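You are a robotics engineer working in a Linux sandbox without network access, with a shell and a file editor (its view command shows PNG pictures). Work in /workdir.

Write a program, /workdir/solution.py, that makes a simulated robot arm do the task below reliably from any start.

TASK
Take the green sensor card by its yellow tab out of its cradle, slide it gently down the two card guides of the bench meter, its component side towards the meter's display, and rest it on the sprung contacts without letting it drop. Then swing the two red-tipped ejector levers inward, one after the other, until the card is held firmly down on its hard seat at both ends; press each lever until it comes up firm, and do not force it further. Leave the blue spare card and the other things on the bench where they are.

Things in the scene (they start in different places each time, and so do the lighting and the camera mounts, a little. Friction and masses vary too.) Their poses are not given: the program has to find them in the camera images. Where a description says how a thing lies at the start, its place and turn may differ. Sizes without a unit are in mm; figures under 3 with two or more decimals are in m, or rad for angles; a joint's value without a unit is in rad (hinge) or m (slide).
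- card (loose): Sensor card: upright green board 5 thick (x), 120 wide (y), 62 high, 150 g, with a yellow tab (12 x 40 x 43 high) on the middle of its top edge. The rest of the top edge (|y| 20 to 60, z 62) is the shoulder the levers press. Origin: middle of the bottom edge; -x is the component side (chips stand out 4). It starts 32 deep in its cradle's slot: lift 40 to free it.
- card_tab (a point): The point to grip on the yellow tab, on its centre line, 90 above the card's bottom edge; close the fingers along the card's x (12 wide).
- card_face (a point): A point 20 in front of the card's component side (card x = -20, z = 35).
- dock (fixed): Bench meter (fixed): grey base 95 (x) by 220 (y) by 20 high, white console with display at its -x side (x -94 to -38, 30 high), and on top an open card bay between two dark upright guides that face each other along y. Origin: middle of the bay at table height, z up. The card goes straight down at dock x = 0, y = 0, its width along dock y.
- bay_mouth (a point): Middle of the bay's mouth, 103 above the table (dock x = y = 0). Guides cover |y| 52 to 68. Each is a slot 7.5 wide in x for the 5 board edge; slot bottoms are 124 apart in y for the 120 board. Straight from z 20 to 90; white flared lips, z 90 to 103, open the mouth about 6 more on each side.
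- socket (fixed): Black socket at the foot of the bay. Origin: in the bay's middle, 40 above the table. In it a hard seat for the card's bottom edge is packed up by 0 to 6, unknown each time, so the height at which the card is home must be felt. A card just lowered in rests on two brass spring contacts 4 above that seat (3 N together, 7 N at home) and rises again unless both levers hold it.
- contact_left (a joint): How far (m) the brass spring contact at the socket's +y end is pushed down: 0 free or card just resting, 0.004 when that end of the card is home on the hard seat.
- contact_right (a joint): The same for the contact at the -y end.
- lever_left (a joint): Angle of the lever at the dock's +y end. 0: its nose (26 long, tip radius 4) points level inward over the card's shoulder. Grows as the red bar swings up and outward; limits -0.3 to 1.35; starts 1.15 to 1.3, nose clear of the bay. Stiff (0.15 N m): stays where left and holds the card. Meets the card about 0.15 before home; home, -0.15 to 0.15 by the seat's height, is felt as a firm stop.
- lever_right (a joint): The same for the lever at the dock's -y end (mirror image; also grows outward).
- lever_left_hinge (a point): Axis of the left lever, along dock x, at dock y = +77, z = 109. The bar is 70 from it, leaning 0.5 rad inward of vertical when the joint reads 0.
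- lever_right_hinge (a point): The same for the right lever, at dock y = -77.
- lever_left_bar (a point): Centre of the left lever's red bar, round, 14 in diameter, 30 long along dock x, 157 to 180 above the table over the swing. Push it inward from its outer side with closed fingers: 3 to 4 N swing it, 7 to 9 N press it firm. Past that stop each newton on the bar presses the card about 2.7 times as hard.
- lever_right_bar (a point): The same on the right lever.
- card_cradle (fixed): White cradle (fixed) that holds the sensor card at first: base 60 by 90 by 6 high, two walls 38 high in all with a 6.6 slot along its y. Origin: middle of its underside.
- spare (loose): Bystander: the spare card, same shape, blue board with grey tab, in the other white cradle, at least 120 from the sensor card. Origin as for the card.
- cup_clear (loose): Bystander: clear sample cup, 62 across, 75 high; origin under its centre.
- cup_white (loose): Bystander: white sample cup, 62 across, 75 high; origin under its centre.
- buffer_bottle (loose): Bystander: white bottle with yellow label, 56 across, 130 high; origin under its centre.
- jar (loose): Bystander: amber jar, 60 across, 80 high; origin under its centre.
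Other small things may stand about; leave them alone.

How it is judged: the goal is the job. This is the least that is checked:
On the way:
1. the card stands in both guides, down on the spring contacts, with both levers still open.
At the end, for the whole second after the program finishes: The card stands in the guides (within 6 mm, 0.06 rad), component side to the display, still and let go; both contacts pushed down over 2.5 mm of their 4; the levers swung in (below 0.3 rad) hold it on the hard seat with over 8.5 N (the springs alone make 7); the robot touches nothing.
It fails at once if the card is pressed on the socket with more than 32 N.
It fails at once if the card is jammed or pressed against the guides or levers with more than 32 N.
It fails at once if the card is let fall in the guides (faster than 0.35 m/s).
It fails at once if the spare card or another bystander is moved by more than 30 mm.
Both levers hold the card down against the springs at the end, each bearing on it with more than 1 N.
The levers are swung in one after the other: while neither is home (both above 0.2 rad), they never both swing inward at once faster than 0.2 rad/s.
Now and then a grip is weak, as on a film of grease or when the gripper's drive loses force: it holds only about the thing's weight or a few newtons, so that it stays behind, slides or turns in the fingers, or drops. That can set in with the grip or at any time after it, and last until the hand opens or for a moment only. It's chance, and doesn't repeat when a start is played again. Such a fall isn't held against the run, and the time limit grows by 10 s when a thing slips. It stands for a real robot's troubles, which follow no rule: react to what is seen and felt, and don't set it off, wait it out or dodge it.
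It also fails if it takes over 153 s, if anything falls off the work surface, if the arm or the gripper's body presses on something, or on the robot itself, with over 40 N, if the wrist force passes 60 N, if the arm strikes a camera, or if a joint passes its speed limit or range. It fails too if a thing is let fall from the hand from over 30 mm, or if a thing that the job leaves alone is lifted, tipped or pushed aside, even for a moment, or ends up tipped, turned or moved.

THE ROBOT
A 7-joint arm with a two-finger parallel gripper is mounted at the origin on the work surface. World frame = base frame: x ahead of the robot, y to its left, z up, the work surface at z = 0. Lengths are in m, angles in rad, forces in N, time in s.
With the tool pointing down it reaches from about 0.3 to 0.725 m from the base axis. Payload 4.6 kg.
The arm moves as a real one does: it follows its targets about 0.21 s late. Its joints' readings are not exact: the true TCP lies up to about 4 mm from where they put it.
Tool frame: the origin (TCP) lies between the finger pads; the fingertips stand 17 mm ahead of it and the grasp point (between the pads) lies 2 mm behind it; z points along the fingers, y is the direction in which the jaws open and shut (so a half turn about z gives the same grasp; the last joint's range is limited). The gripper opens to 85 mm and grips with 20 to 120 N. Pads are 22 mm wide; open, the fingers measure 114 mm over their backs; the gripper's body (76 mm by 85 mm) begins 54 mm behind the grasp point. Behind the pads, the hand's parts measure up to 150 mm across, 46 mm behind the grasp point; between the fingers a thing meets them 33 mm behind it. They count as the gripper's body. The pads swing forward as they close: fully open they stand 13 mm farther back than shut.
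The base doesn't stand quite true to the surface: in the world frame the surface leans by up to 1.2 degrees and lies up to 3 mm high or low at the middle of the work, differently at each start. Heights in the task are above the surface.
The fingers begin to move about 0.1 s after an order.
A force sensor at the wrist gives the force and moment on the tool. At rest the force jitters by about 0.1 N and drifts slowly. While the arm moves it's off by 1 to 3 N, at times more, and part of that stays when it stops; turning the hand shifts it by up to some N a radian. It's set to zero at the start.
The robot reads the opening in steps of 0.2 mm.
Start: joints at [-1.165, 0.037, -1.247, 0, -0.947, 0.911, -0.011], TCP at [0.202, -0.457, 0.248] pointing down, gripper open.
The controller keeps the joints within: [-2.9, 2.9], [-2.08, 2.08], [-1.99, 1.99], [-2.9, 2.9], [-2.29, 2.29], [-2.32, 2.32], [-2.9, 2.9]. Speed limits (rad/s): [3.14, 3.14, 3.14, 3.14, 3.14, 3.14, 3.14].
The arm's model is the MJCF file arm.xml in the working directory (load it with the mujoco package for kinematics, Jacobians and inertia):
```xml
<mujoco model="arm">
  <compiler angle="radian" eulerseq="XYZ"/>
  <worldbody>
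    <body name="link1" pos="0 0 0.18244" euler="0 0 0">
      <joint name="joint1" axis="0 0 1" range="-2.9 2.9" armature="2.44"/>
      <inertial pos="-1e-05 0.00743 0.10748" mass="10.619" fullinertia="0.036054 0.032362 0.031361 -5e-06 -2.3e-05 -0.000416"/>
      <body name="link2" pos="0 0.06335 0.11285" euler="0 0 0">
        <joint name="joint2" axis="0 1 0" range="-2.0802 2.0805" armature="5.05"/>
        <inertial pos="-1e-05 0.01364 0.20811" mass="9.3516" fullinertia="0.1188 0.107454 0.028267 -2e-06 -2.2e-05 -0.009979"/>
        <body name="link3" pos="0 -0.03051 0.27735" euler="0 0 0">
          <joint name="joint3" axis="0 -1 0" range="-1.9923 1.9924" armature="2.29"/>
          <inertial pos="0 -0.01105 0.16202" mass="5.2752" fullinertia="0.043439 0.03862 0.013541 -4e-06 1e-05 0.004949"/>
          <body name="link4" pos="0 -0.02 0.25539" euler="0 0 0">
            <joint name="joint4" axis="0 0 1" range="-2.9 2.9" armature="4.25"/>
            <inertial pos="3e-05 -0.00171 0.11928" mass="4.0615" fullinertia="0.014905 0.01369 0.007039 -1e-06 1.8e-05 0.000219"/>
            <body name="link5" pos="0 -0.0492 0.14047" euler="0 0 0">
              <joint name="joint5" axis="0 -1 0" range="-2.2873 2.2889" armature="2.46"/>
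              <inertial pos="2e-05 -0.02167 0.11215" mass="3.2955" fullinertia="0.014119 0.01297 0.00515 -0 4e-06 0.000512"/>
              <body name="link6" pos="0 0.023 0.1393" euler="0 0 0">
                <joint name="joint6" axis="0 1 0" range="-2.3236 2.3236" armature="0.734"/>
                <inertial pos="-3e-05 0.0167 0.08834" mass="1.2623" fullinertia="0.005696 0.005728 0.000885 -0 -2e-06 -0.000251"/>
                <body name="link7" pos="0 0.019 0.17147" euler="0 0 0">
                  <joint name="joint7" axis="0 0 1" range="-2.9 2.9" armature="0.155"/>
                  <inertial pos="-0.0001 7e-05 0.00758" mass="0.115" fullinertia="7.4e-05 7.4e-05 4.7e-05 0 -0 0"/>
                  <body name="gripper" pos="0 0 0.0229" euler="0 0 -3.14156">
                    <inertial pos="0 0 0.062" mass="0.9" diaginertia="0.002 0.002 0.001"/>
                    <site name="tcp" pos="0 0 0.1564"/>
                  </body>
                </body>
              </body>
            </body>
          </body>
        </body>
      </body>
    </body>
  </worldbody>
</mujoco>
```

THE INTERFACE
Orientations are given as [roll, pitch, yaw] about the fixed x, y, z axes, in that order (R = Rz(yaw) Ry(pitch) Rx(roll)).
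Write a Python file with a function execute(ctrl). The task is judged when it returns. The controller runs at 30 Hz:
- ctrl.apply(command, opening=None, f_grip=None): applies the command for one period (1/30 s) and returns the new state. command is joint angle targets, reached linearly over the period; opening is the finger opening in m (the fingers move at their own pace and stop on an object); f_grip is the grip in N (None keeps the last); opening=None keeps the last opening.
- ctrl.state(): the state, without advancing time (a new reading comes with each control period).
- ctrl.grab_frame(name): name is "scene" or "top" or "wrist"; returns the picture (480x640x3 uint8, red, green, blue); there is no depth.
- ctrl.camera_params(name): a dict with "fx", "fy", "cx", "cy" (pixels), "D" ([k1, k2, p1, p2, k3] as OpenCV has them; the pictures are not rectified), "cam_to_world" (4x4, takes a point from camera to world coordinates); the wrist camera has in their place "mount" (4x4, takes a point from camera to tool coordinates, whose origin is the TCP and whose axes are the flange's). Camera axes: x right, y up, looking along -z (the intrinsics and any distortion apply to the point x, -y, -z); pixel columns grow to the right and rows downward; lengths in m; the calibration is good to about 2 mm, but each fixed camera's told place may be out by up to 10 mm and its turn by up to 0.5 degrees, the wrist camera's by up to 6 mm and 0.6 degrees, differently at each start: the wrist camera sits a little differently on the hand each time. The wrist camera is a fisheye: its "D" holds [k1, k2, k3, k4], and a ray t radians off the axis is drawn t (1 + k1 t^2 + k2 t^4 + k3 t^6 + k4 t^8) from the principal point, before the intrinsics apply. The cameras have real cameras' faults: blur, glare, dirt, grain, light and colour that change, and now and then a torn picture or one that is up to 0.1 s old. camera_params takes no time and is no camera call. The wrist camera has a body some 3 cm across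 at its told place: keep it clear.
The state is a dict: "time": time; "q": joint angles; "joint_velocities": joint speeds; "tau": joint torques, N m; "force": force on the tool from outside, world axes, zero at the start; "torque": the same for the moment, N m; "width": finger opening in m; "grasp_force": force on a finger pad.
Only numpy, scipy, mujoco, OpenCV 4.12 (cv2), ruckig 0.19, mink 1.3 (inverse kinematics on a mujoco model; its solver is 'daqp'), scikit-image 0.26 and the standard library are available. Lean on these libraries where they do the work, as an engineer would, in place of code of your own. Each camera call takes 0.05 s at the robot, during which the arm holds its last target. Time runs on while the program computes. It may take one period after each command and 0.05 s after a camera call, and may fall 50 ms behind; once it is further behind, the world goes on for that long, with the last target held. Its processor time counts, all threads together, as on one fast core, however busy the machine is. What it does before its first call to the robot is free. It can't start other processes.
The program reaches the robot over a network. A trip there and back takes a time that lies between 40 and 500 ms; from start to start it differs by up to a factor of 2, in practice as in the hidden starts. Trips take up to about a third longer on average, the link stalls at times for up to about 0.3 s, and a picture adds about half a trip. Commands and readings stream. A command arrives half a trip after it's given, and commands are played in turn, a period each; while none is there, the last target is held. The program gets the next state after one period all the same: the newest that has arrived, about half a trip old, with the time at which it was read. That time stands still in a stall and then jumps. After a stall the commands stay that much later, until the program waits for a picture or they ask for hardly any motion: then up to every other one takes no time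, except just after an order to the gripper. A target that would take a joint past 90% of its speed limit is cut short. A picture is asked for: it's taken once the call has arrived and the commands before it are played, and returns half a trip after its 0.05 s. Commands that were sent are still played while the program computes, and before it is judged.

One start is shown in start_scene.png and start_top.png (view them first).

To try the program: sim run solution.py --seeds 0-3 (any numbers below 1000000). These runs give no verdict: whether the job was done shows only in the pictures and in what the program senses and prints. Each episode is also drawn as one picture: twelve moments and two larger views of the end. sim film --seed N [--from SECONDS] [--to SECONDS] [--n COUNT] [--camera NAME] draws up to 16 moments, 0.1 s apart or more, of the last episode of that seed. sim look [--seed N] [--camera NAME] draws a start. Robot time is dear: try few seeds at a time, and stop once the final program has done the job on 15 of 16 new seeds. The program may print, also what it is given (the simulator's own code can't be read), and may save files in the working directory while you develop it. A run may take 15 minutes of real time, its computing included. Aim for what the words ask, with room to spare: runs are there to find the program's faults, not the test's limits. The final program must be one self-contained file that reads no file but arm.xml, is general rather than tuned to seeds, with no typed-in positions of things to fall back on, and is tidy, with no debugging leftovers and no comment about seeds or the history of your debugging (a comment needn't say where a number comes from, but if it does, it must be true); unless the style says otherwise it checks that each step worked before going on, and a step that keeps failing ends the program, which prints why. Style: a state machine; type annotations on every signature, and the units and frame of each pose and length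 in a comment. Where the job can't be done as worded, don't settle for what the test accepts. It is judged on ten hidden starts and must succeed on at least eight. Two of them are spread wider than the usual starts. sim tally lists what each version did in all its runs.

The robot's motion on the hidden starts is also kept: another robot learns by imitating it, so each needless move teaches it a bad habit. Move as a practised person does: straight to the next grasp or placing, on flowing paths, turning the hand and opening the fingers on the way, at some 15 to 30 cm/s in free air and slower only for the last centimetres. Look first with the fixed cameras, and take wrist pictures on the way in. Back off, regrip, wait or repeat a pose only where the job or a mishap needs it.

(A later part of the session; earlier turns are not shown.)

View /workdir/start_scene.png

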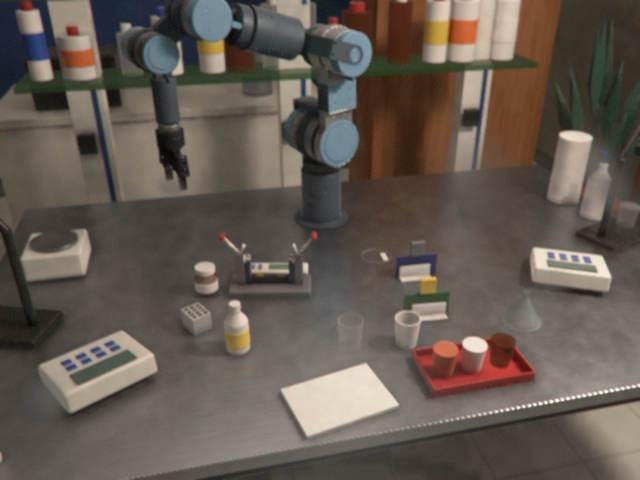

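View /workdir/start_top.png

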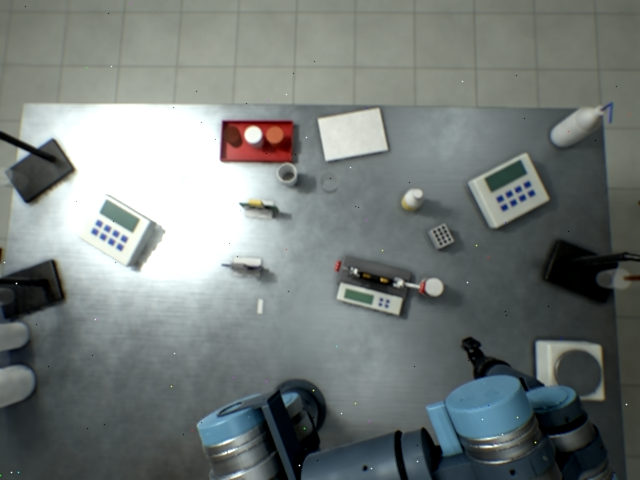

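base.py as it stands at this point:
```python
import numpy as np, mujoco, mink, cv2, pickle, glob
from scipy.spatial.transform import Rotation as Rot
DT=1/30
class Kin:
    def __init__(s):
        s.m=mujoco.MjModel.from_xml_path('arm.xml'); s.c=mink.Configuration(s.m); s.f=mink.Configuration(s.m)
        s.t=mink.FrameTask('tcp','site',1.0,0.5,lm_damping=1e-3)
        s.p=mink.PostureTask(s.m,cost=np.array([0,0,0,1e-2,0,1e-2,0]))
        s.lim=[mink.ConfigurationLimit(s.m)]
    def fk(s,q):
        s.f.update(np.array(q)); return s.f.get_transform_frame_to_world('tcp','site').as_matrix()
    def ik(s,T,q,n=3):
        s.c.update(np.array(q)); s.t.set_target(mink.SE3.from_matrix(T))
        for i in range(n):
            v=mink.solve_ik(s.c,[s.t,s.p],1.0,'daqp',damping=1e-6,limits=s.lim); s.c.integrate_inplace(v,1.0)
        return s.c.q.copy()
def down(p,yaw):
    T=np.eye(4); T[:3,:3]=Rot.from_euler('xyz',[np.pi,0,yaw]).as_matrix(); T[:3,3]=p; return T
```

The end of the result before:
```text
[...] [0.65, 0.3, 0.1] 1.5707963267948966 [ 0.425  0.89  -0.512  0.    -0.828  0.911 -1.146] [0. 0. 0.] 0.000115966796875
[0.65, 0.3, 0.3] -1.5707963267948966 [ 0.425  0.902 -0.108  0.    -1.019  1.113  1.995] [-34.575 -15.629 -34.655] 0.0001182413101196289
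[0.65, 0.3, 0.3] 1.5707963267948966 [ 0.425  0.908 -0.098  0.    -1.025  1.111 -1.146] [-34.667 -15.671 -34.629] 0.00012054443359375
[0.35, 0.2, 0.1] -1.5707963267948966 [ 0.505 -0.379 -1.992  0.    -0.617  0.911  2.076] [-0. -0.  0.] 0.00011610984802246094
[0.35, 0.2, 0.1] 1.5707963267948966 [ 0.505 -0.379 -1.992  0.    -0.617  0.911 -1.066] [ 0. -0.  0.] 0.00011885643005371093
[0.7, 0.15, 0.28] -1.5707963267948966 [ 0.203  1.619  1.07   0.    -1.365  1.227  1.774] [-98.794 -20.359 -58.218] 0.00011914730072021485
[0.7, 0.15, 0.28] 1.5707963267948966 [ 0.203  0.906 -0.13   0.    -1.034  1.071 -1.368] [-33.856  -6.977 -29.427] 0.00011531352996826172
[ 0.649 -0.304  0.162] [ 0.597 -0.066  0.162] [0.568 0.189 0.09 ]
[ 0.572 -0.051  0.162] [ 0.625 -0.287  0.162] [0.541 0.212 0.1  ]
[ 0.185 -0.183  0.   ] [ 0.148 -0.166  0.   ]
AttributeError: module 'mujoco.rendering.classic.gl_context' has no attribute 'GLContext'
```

```bash
cd /workdir; sed -i 's/cost=np.array(\[0,0,0,1e-2,0,1e-2,0\])/cost=np.array([0,0,1,3,1,1,0])*3e-3/' base.py; cat > probe1_body.py <<'E'

class R:
    def __init__(s,ctrl):
        s.c=ctrl; s.k=Kin(); s.q=np.array(ctrl.state()['q']); s.k.p.set_target(s.q); s.T=s.k.fk(s.q); s.log=[]; s.pics=[]
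    def step(s,T,**kw):
        s.q=s.k.ik(T,s.q); s.T=T; st=s.c.apply(s.q,**kw); s.log.append((T,s.q,st)); return st
    def move(s,T,v=0.25,**kw):
        A=s.T; rv=Rot.from_matrix(T[:3,:3]@A[:3,:3].T).as_rotvec()
        n=int(max(np.linalg.norm(T[:3,3]-A[:3,3])/v*1.5,np.linalg.norm(rv)/0.8,0.6)*30)
        for i in range(1,n+1):
            u=i/n; u=u**3*(10-15*u+6*u*u); X=np.eye(4); X[:3,3]=A[:3,3]+u*(T[:3,3]-A[:3,3]); X[:3,:3]=Rot.from_rotvec(rv*u).as_matrix()@A[:3,:3]
            s.step(X,**kw)
    def hold(s,n,**kw):
        for i in range(n): st=s.step(s.T,**kw)
        return st
    def pic(s,tag):
        s.hold(14); im=s.c.grab_frame('wrist'); st=s.c.state(); s.pics.append((tag,im,s.k.fk(st['q']),st))
def execute(ctrl):
    r=R(ctrl); out={n:ctrl.camera_params(n) for n in ('scene','top','wrist')}
    D=np.array([0.61,-0.178]); dy=0.22; C=np.array([0.55,0.205]); cy=-0.2; h=-np.pi/2
    r.pic('start')
    r.move(down([0.45,-0.3,0.29],dy+h)); r.pic('d0')
    r.move(down([*D,0.29],dy+h)); r.pic('d1')
    r.move(down([*D,0.215],dy+h)); r.pic('d2')
    r.move(down([D[0]-0.06,D[1]+0.05,0.215],dy+h)); r.pic('d3')
    r.move(down([D[0]+0.05,D[1]+0.1,0.215],dy+h)); r.pic('d4')
    r.move(down([D[0]-0.06,D[1],0.215],dy-np.pi)); r.pic('d5')
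    r.move(down([D[0]-0.02,D[1],0.215],dy)); r.pic('d6')
    r.move(down([C[0]-0.1,C[1]-0.1,0.23],cy+h)); r.pic('c0')
    r.move(down([C[0]-0.04,C[1],0.17],cy-np.pi)); r.pic('c1')
    r.move(down([C[0]-0.04,C[1],0.17],cy+h)); r.pic('c2')
    r.move(down([*C,0.17],cy+h)); r.pic('c3')
    r.hold(15,opening=0.04); r.pic('c4')
    r.hold(15,opening=0.012); r.pic('c5')
    r.hold(15,opening=0.0); r.pic('c6')
    pickle.dump((out,r.pics,r.log),open('data/p1.pkl','wb'))
E
cat base.py probe1_body.py > probe1.py; sim run probe1.py --seeds 1; python -c "
import pickle,cv2,numpy as np
o,p,l=pickle.load(open('data/p1.pkl','rb'))
im=[x[1][...,::-1] for x in p[1:]]+[p[0][1][...,::-1]]
cv2.imwrite('m.png',np.vstack([np.hstack(im[3*i:3*i+3]) for i in range(3)]))
cv2.imwrite('m2.png',np.vstack([np.hstack(im[3*i:3*i+3]) for i in range(3,5)]))"
```

View /workdir/m.png

View /workdir/m2.png

```text
seed 1: stopped at 18.02 s: the force at the wrist passed 60 N (18.02 s)
  peaks (forces smoothed over 0.04 s; joint_speed as a share of its limit): {'wrist_N': 77.96, 'joint_speed': 0.9}
seed 1 drawn, picture: /workdir/pics/film_2_1.png
1 run
Traceback (most recent call last):
  File "<string>", line 3, in <module>
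    o,p,l=pickle.load(open('data/p1.pkl','rb'))
                      ~~~~^^^^^^^^^^^^^^^^^^^^
FileNotFoundError: [Errno 2] No such file or directory: 'data/p1.pkl'
```

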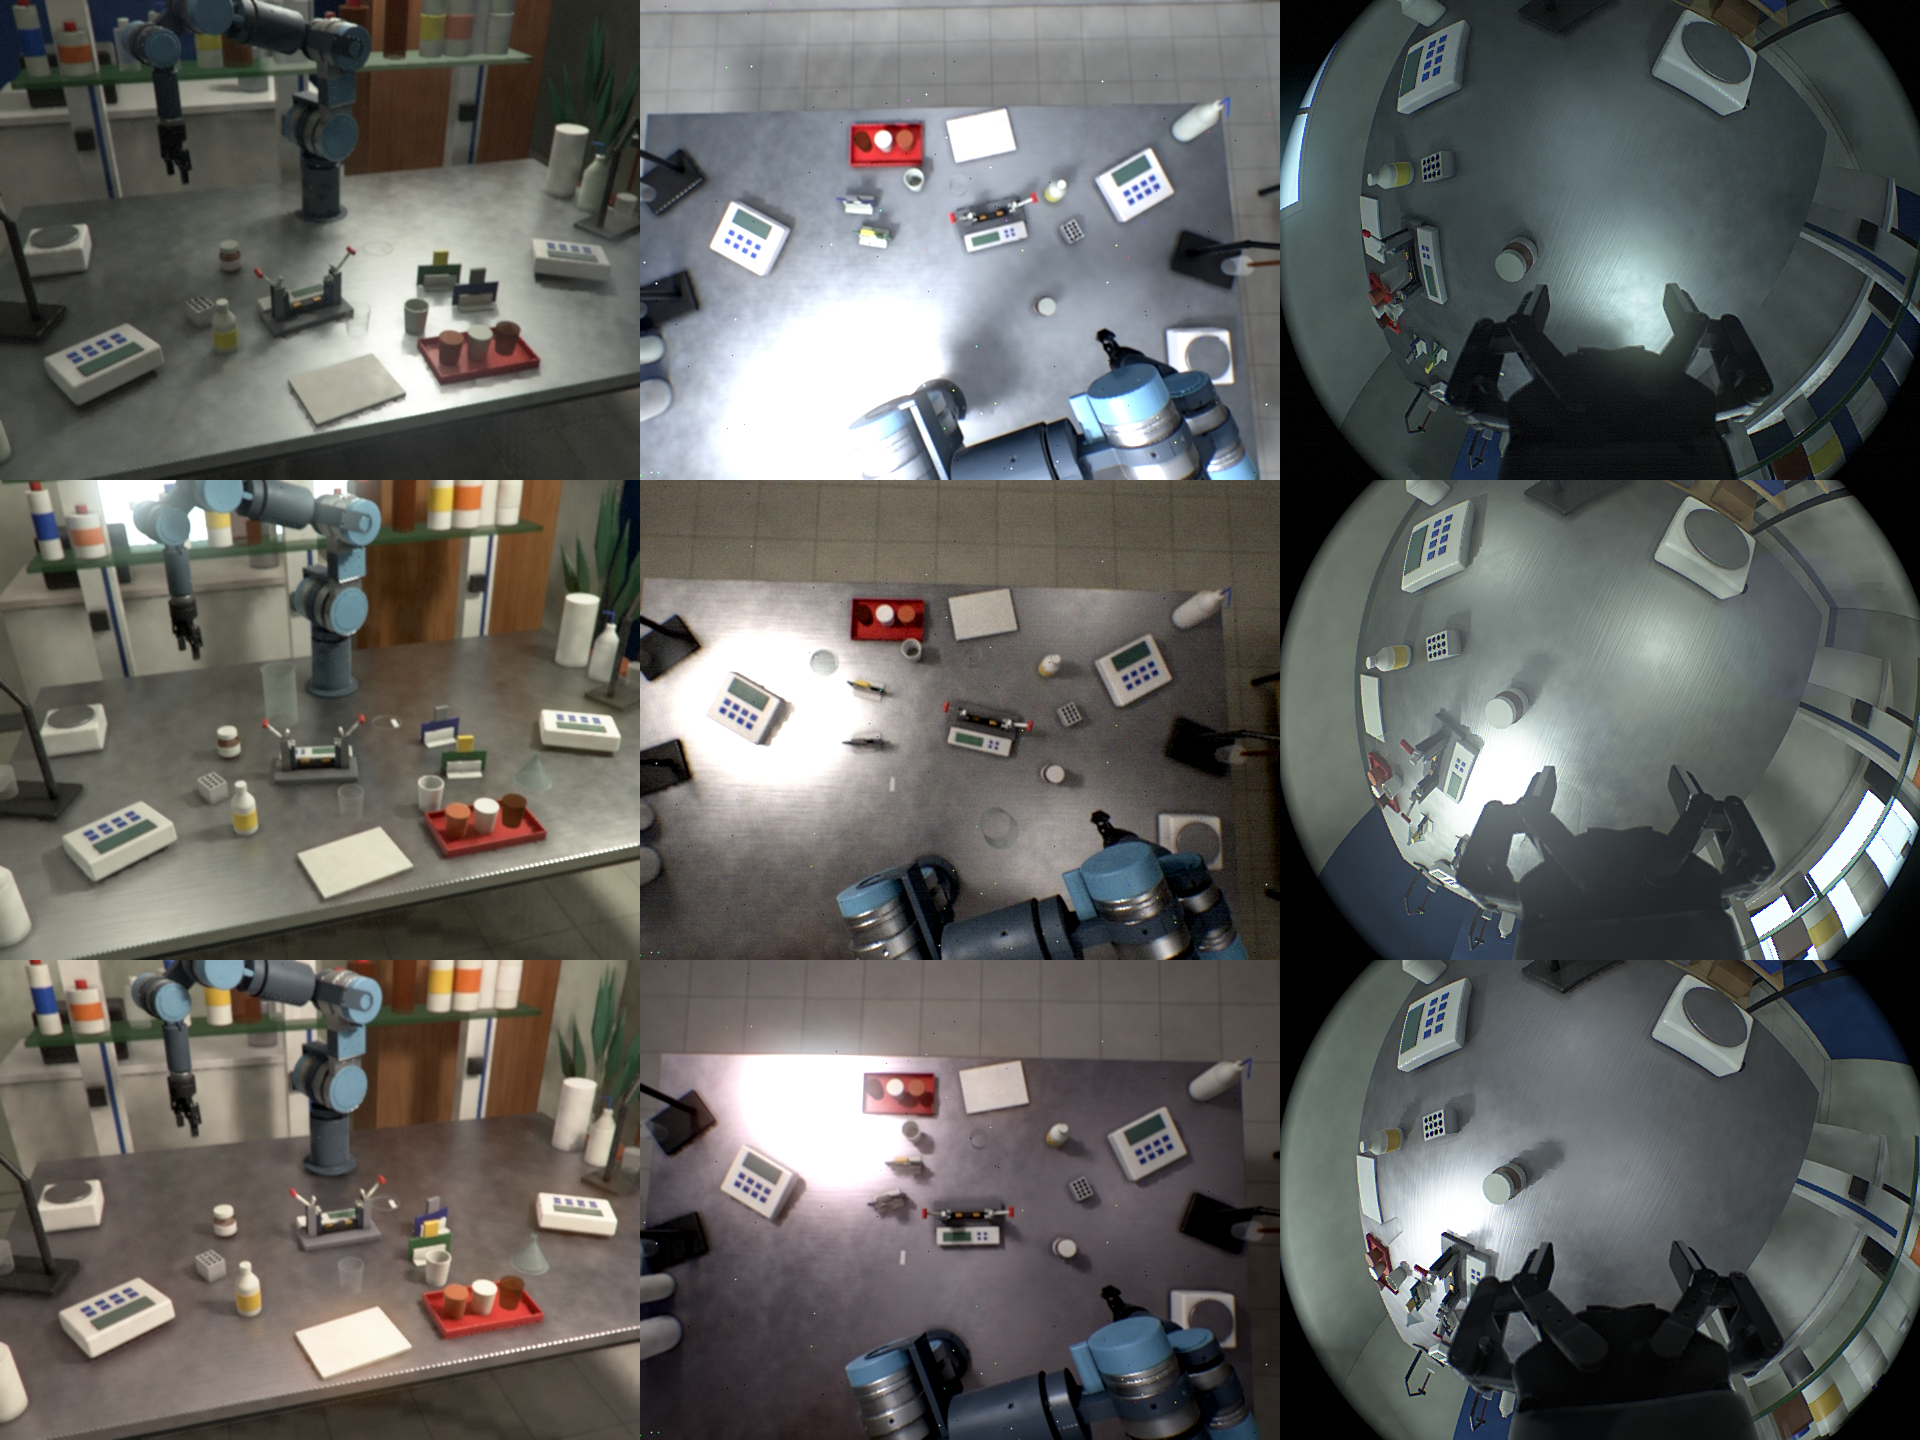

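```text
The path /workdir/m2.png does not exist. Please provide a valid path.
```

```bash
cd /workdir; cat > dry.py <<'E'
import sys,importlib,numpy as np
class C:
    def __init__(s): s.q=np.array([-1.165, 0.037, -1.247, 0, -0.947, 0.911, -0.011]); s.t=0; s.mx=0
    def state(s): return dict(q=s.q,time=s.t,force=np.zeros(3),torque=np.zeros(3),width=0.085,grasp_force=0)
    def apply(s,q,**k):
        s.mx=max(s.mx,np.abs(q-s.q).max()*30); s.q=q; s.t+=1/30; return s.state()
    def grab_frame(s,n): s.t+=.7; print(round(s.t,1),s.q.round(2),round(s.mx,2)); s.mx=0; return np.zeros((480,640,3),np.uint8)
    def camera_params(s,n): return {}
importlib.import_module(sys.argv[1]).execute(C())
E
python dry.py probe1
sed -i "s/    r.move(down(\[D\[0\]-0.02,D\[1\],0.215\],dy)); r.pic('d6')/    r.move(down([D[0]-0.04,D[1],0.215],dy+h)); r.move(down([D[0]-0.02,D[1],0.215],dy)); r.pic('d6')/; s/0.17\],cy-np.pi))/0.17],cy-2.2))/" probe1_body.py; cat base.py probe1_body.py > probe1.py; echo; python dry.py probe1
```

```text
1.2 [-1.16  0.04 -1.25  0.   -0.95  0.91 -0.01] 0
4.1 [-0.6   0.19 -1.01  0.   -0.9   1.04  0.75] 0.83
6.5 [-0.29  0.52 -0.66  0.   -0.73  1.23  1.06] 0.59
8.2 [-0.29  0.49 -0.83  0.   -0.77  1.04  1.06] 0.59
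10.0 [-0.24  0.25 -1.11  0.   -0.87  0.92  1.11] 0.85
11.9 [-0.13  0.6  -0.71  0.   -0.72  1.12  1.22] 1.07
15.0 [-0.32  0.29 -1.06  0.   -0.85  0.94  2.6 ] 1.33
20.0 [-0.2   1.64  1.42  2.9   2.21 -0.71  2.49] 69.77
23.7 [ 0.22  1.49  0.54  0.    2.29 -1.8   1.99] 102.36
26.8 [-0.05  1.12 -0.43  0.16  2.29 -2.32  2.9 ] 14.0
29.9 [ 0.37  1.39  0.04  0.    2.24 -2.24  2.14] 5.25
31.6 [ 0.35  1.27 -0.18  0.    2.28 -2.32  2.12] 11.36
33.3 [ 0.35  1.27 -0.18  0.    2.28 -2.32  2.12] 0.0
35.0 [ 0.35  1.27 -0.18  0.    2.28 -2.32  2.12] 0.0
36.6 [ 0.35  1.27 -0.18  0.    2.28 -2.32  2.12] 0.0

1.2 [-1.16  0.04 -1.25  0.   -0.95  0.91 -0.01] 0
4.1 [-0.6   0.19 -1.01  0.   -0.9   1.04  0.75] 0.83
6.5 [-0.29  0.52 -0.66  0.   -0.73  1.23  1.06] 0.59
8.2 [-0.29  0.49 -0.83  0.   -0.77  1.04  1.06] 0.59
10.0 [-0.24  0.25 -1.11  0.   -0.87  0.92  1.11] 0.85
11.9 [-0.13  0.6  -0.71  0.   -0.72  1.12  1.22] 1.07
15.0 [-0.32  0.29 -1.06  0.   -0.85  0.94  2.6 ] 1.33
20.0 [-0.3   0.42 -0.91  0.   -0.8   1.   -0.52] 1.51
23.6 [ 0.22 -0.09 -1.4  -0.   -0.98  0.85  1.99] 1.91
25.6 [ 0.37  0.2  -1.25  0.   -0.88  0.82  2.77] 1.91
27.5 [ 0.37  0.2  -1.25  0.   -0.88  0.82  2.14] 1.54
29.3 [ 0.35  0.32 -1.11  0.   -0.84  0.87  2.12] 0.42
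30.9 [ 0.35  0.32 -1.11  0.   -0.84  0.87  2.12] 0.0
32.6 [ 0.35  0.32 -1.11  0.   -0.84  0.87  2.12] 0.0
34.3 [ 0.35  0.32 -1.11  0.   -0.84  0.87  2.12] 0.0
```

```bash
cd /workdir; rm data/p1.pkl; sim run probe1.py --seeds 1; python -c "
import pickle,cv2,numpy as np
o,p,l=pickle.load(open('data/p1.pkl','rb'))
im=[x[1][...,::-1] for x in p[1:]]+[p[0][1][...,::-1]]
cv2.imwrite('m.png',np.vstack([np.hstack(im[3*i:3*i+3]) for i in range(3)]))
cv2.imwrite('m2.png',np.vstack([np.hstack(im[3*i:3*i+3]) for i in range(3,5)]))"
```

View /workdir/m.png

View /workdir/m2.png

```text
seed 1: ran (36.56 s)
  peaks (forces smoothed over 0.04 s; joint_speed as a share of its limit): {'wrist_N': 0.97, 'joint_speed': 0.59}
seed 1 drawn, picture: /workdir/pics/film_3_1.png
1 run
```

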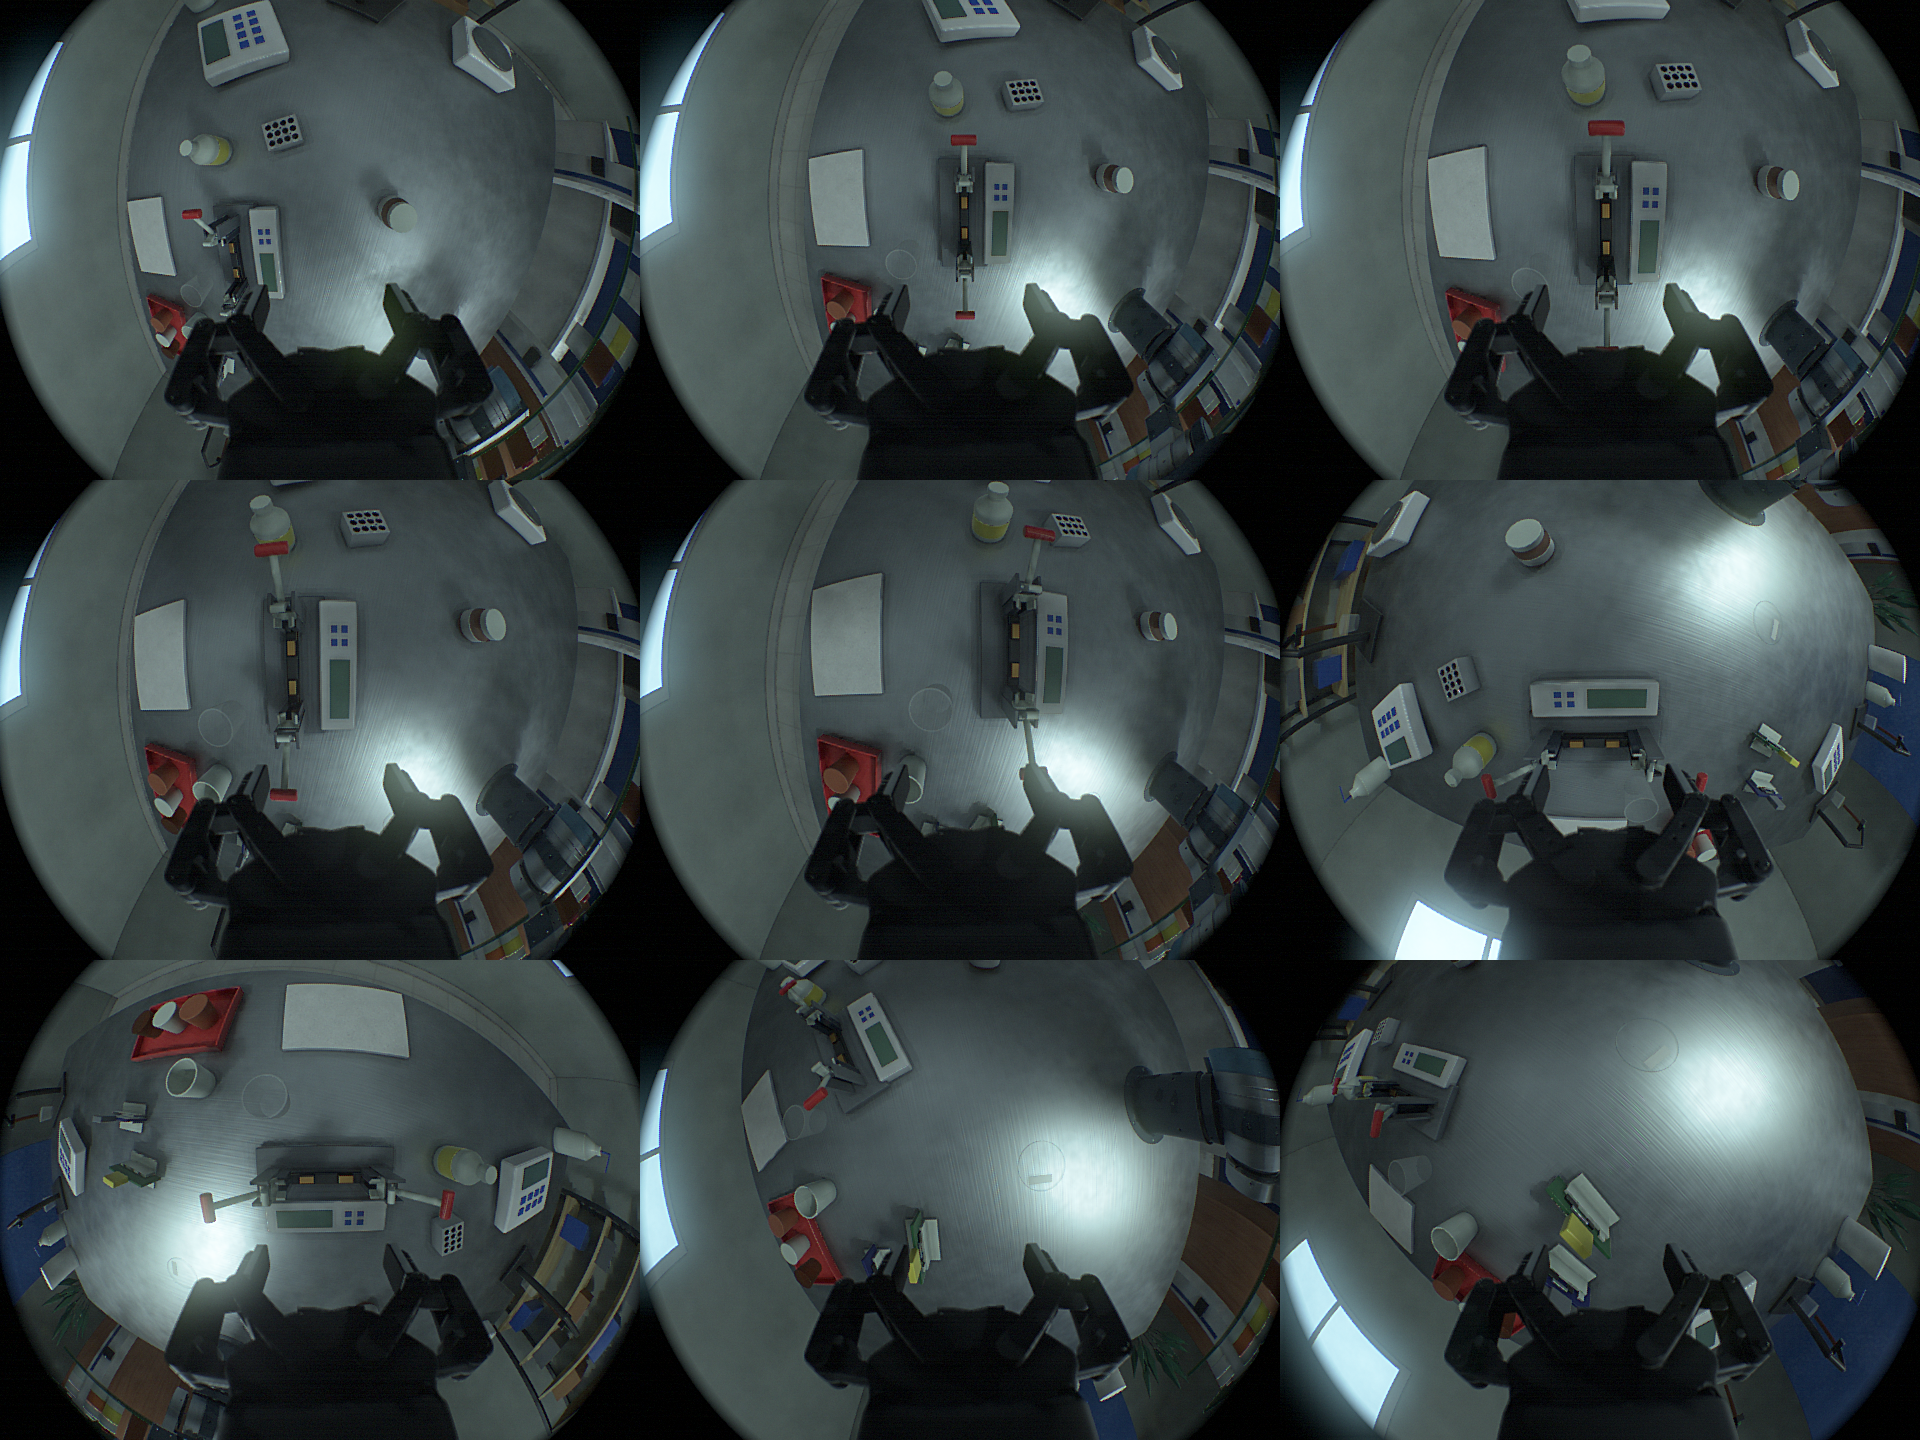

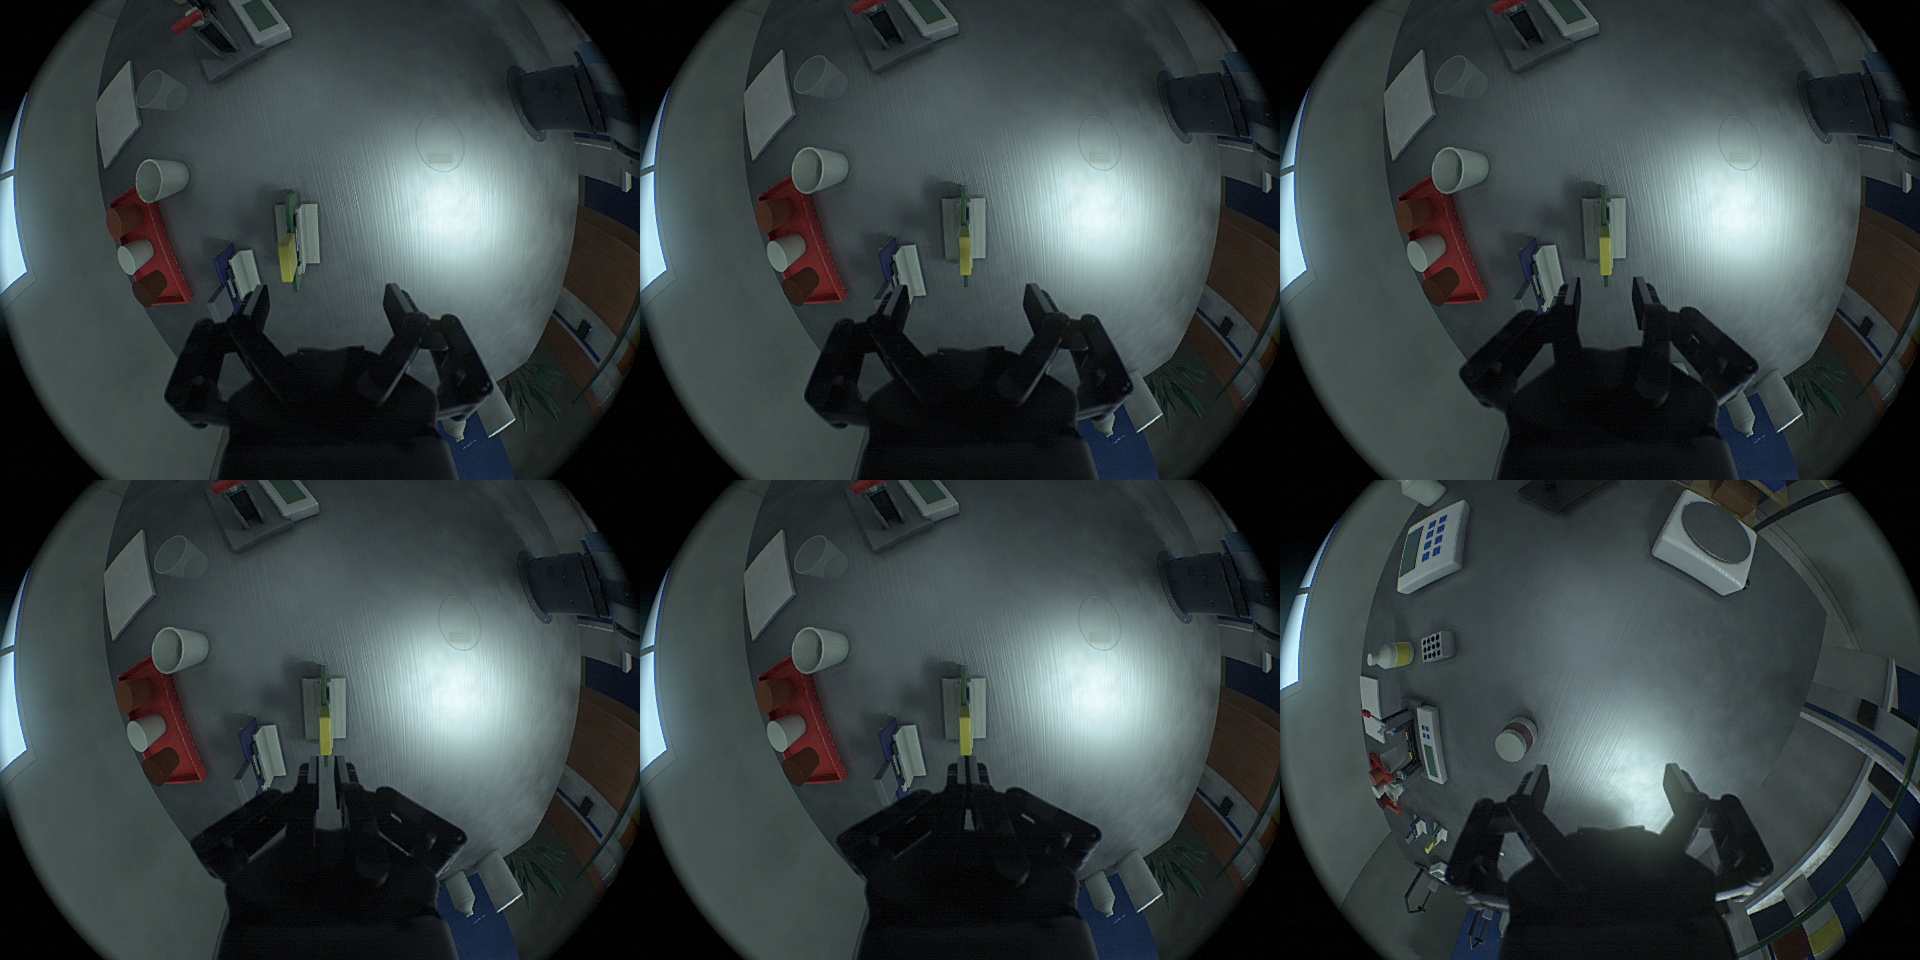

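```bash
cd /workdir; python -c "
import pickle,cv2,numpy as np
o,p,l=pickle.load(open('data/p1.pkl','rb'))
P={x[0]:x[1][...,::-1] for x in p}
def z(t,x,y,w,h,f): return cv2.resize(cv2.convertScaleAbs(P[t][y:y+h,x:x+w],alpha=1.7),None,fx=f,fy=f,interpolation=cv2.INTER_CUBIC)
cv2.imwrite('m.png',np.hstack([z('d2',280,80,120,280,5),z('d3',245,50,120,280,5),z('d4',325,35,120,280,5)]))
cv2.imwrite('m2.png',np.vstack([np.hstack([z('c1',255,200,100,120,6),z('c2',250,180,100,120,6),z('c4',275,180,100,120,6)]),z('d6',180,170,300,110,6)]))
"
```

View /workdir/m.png

View /workdir/m2.png

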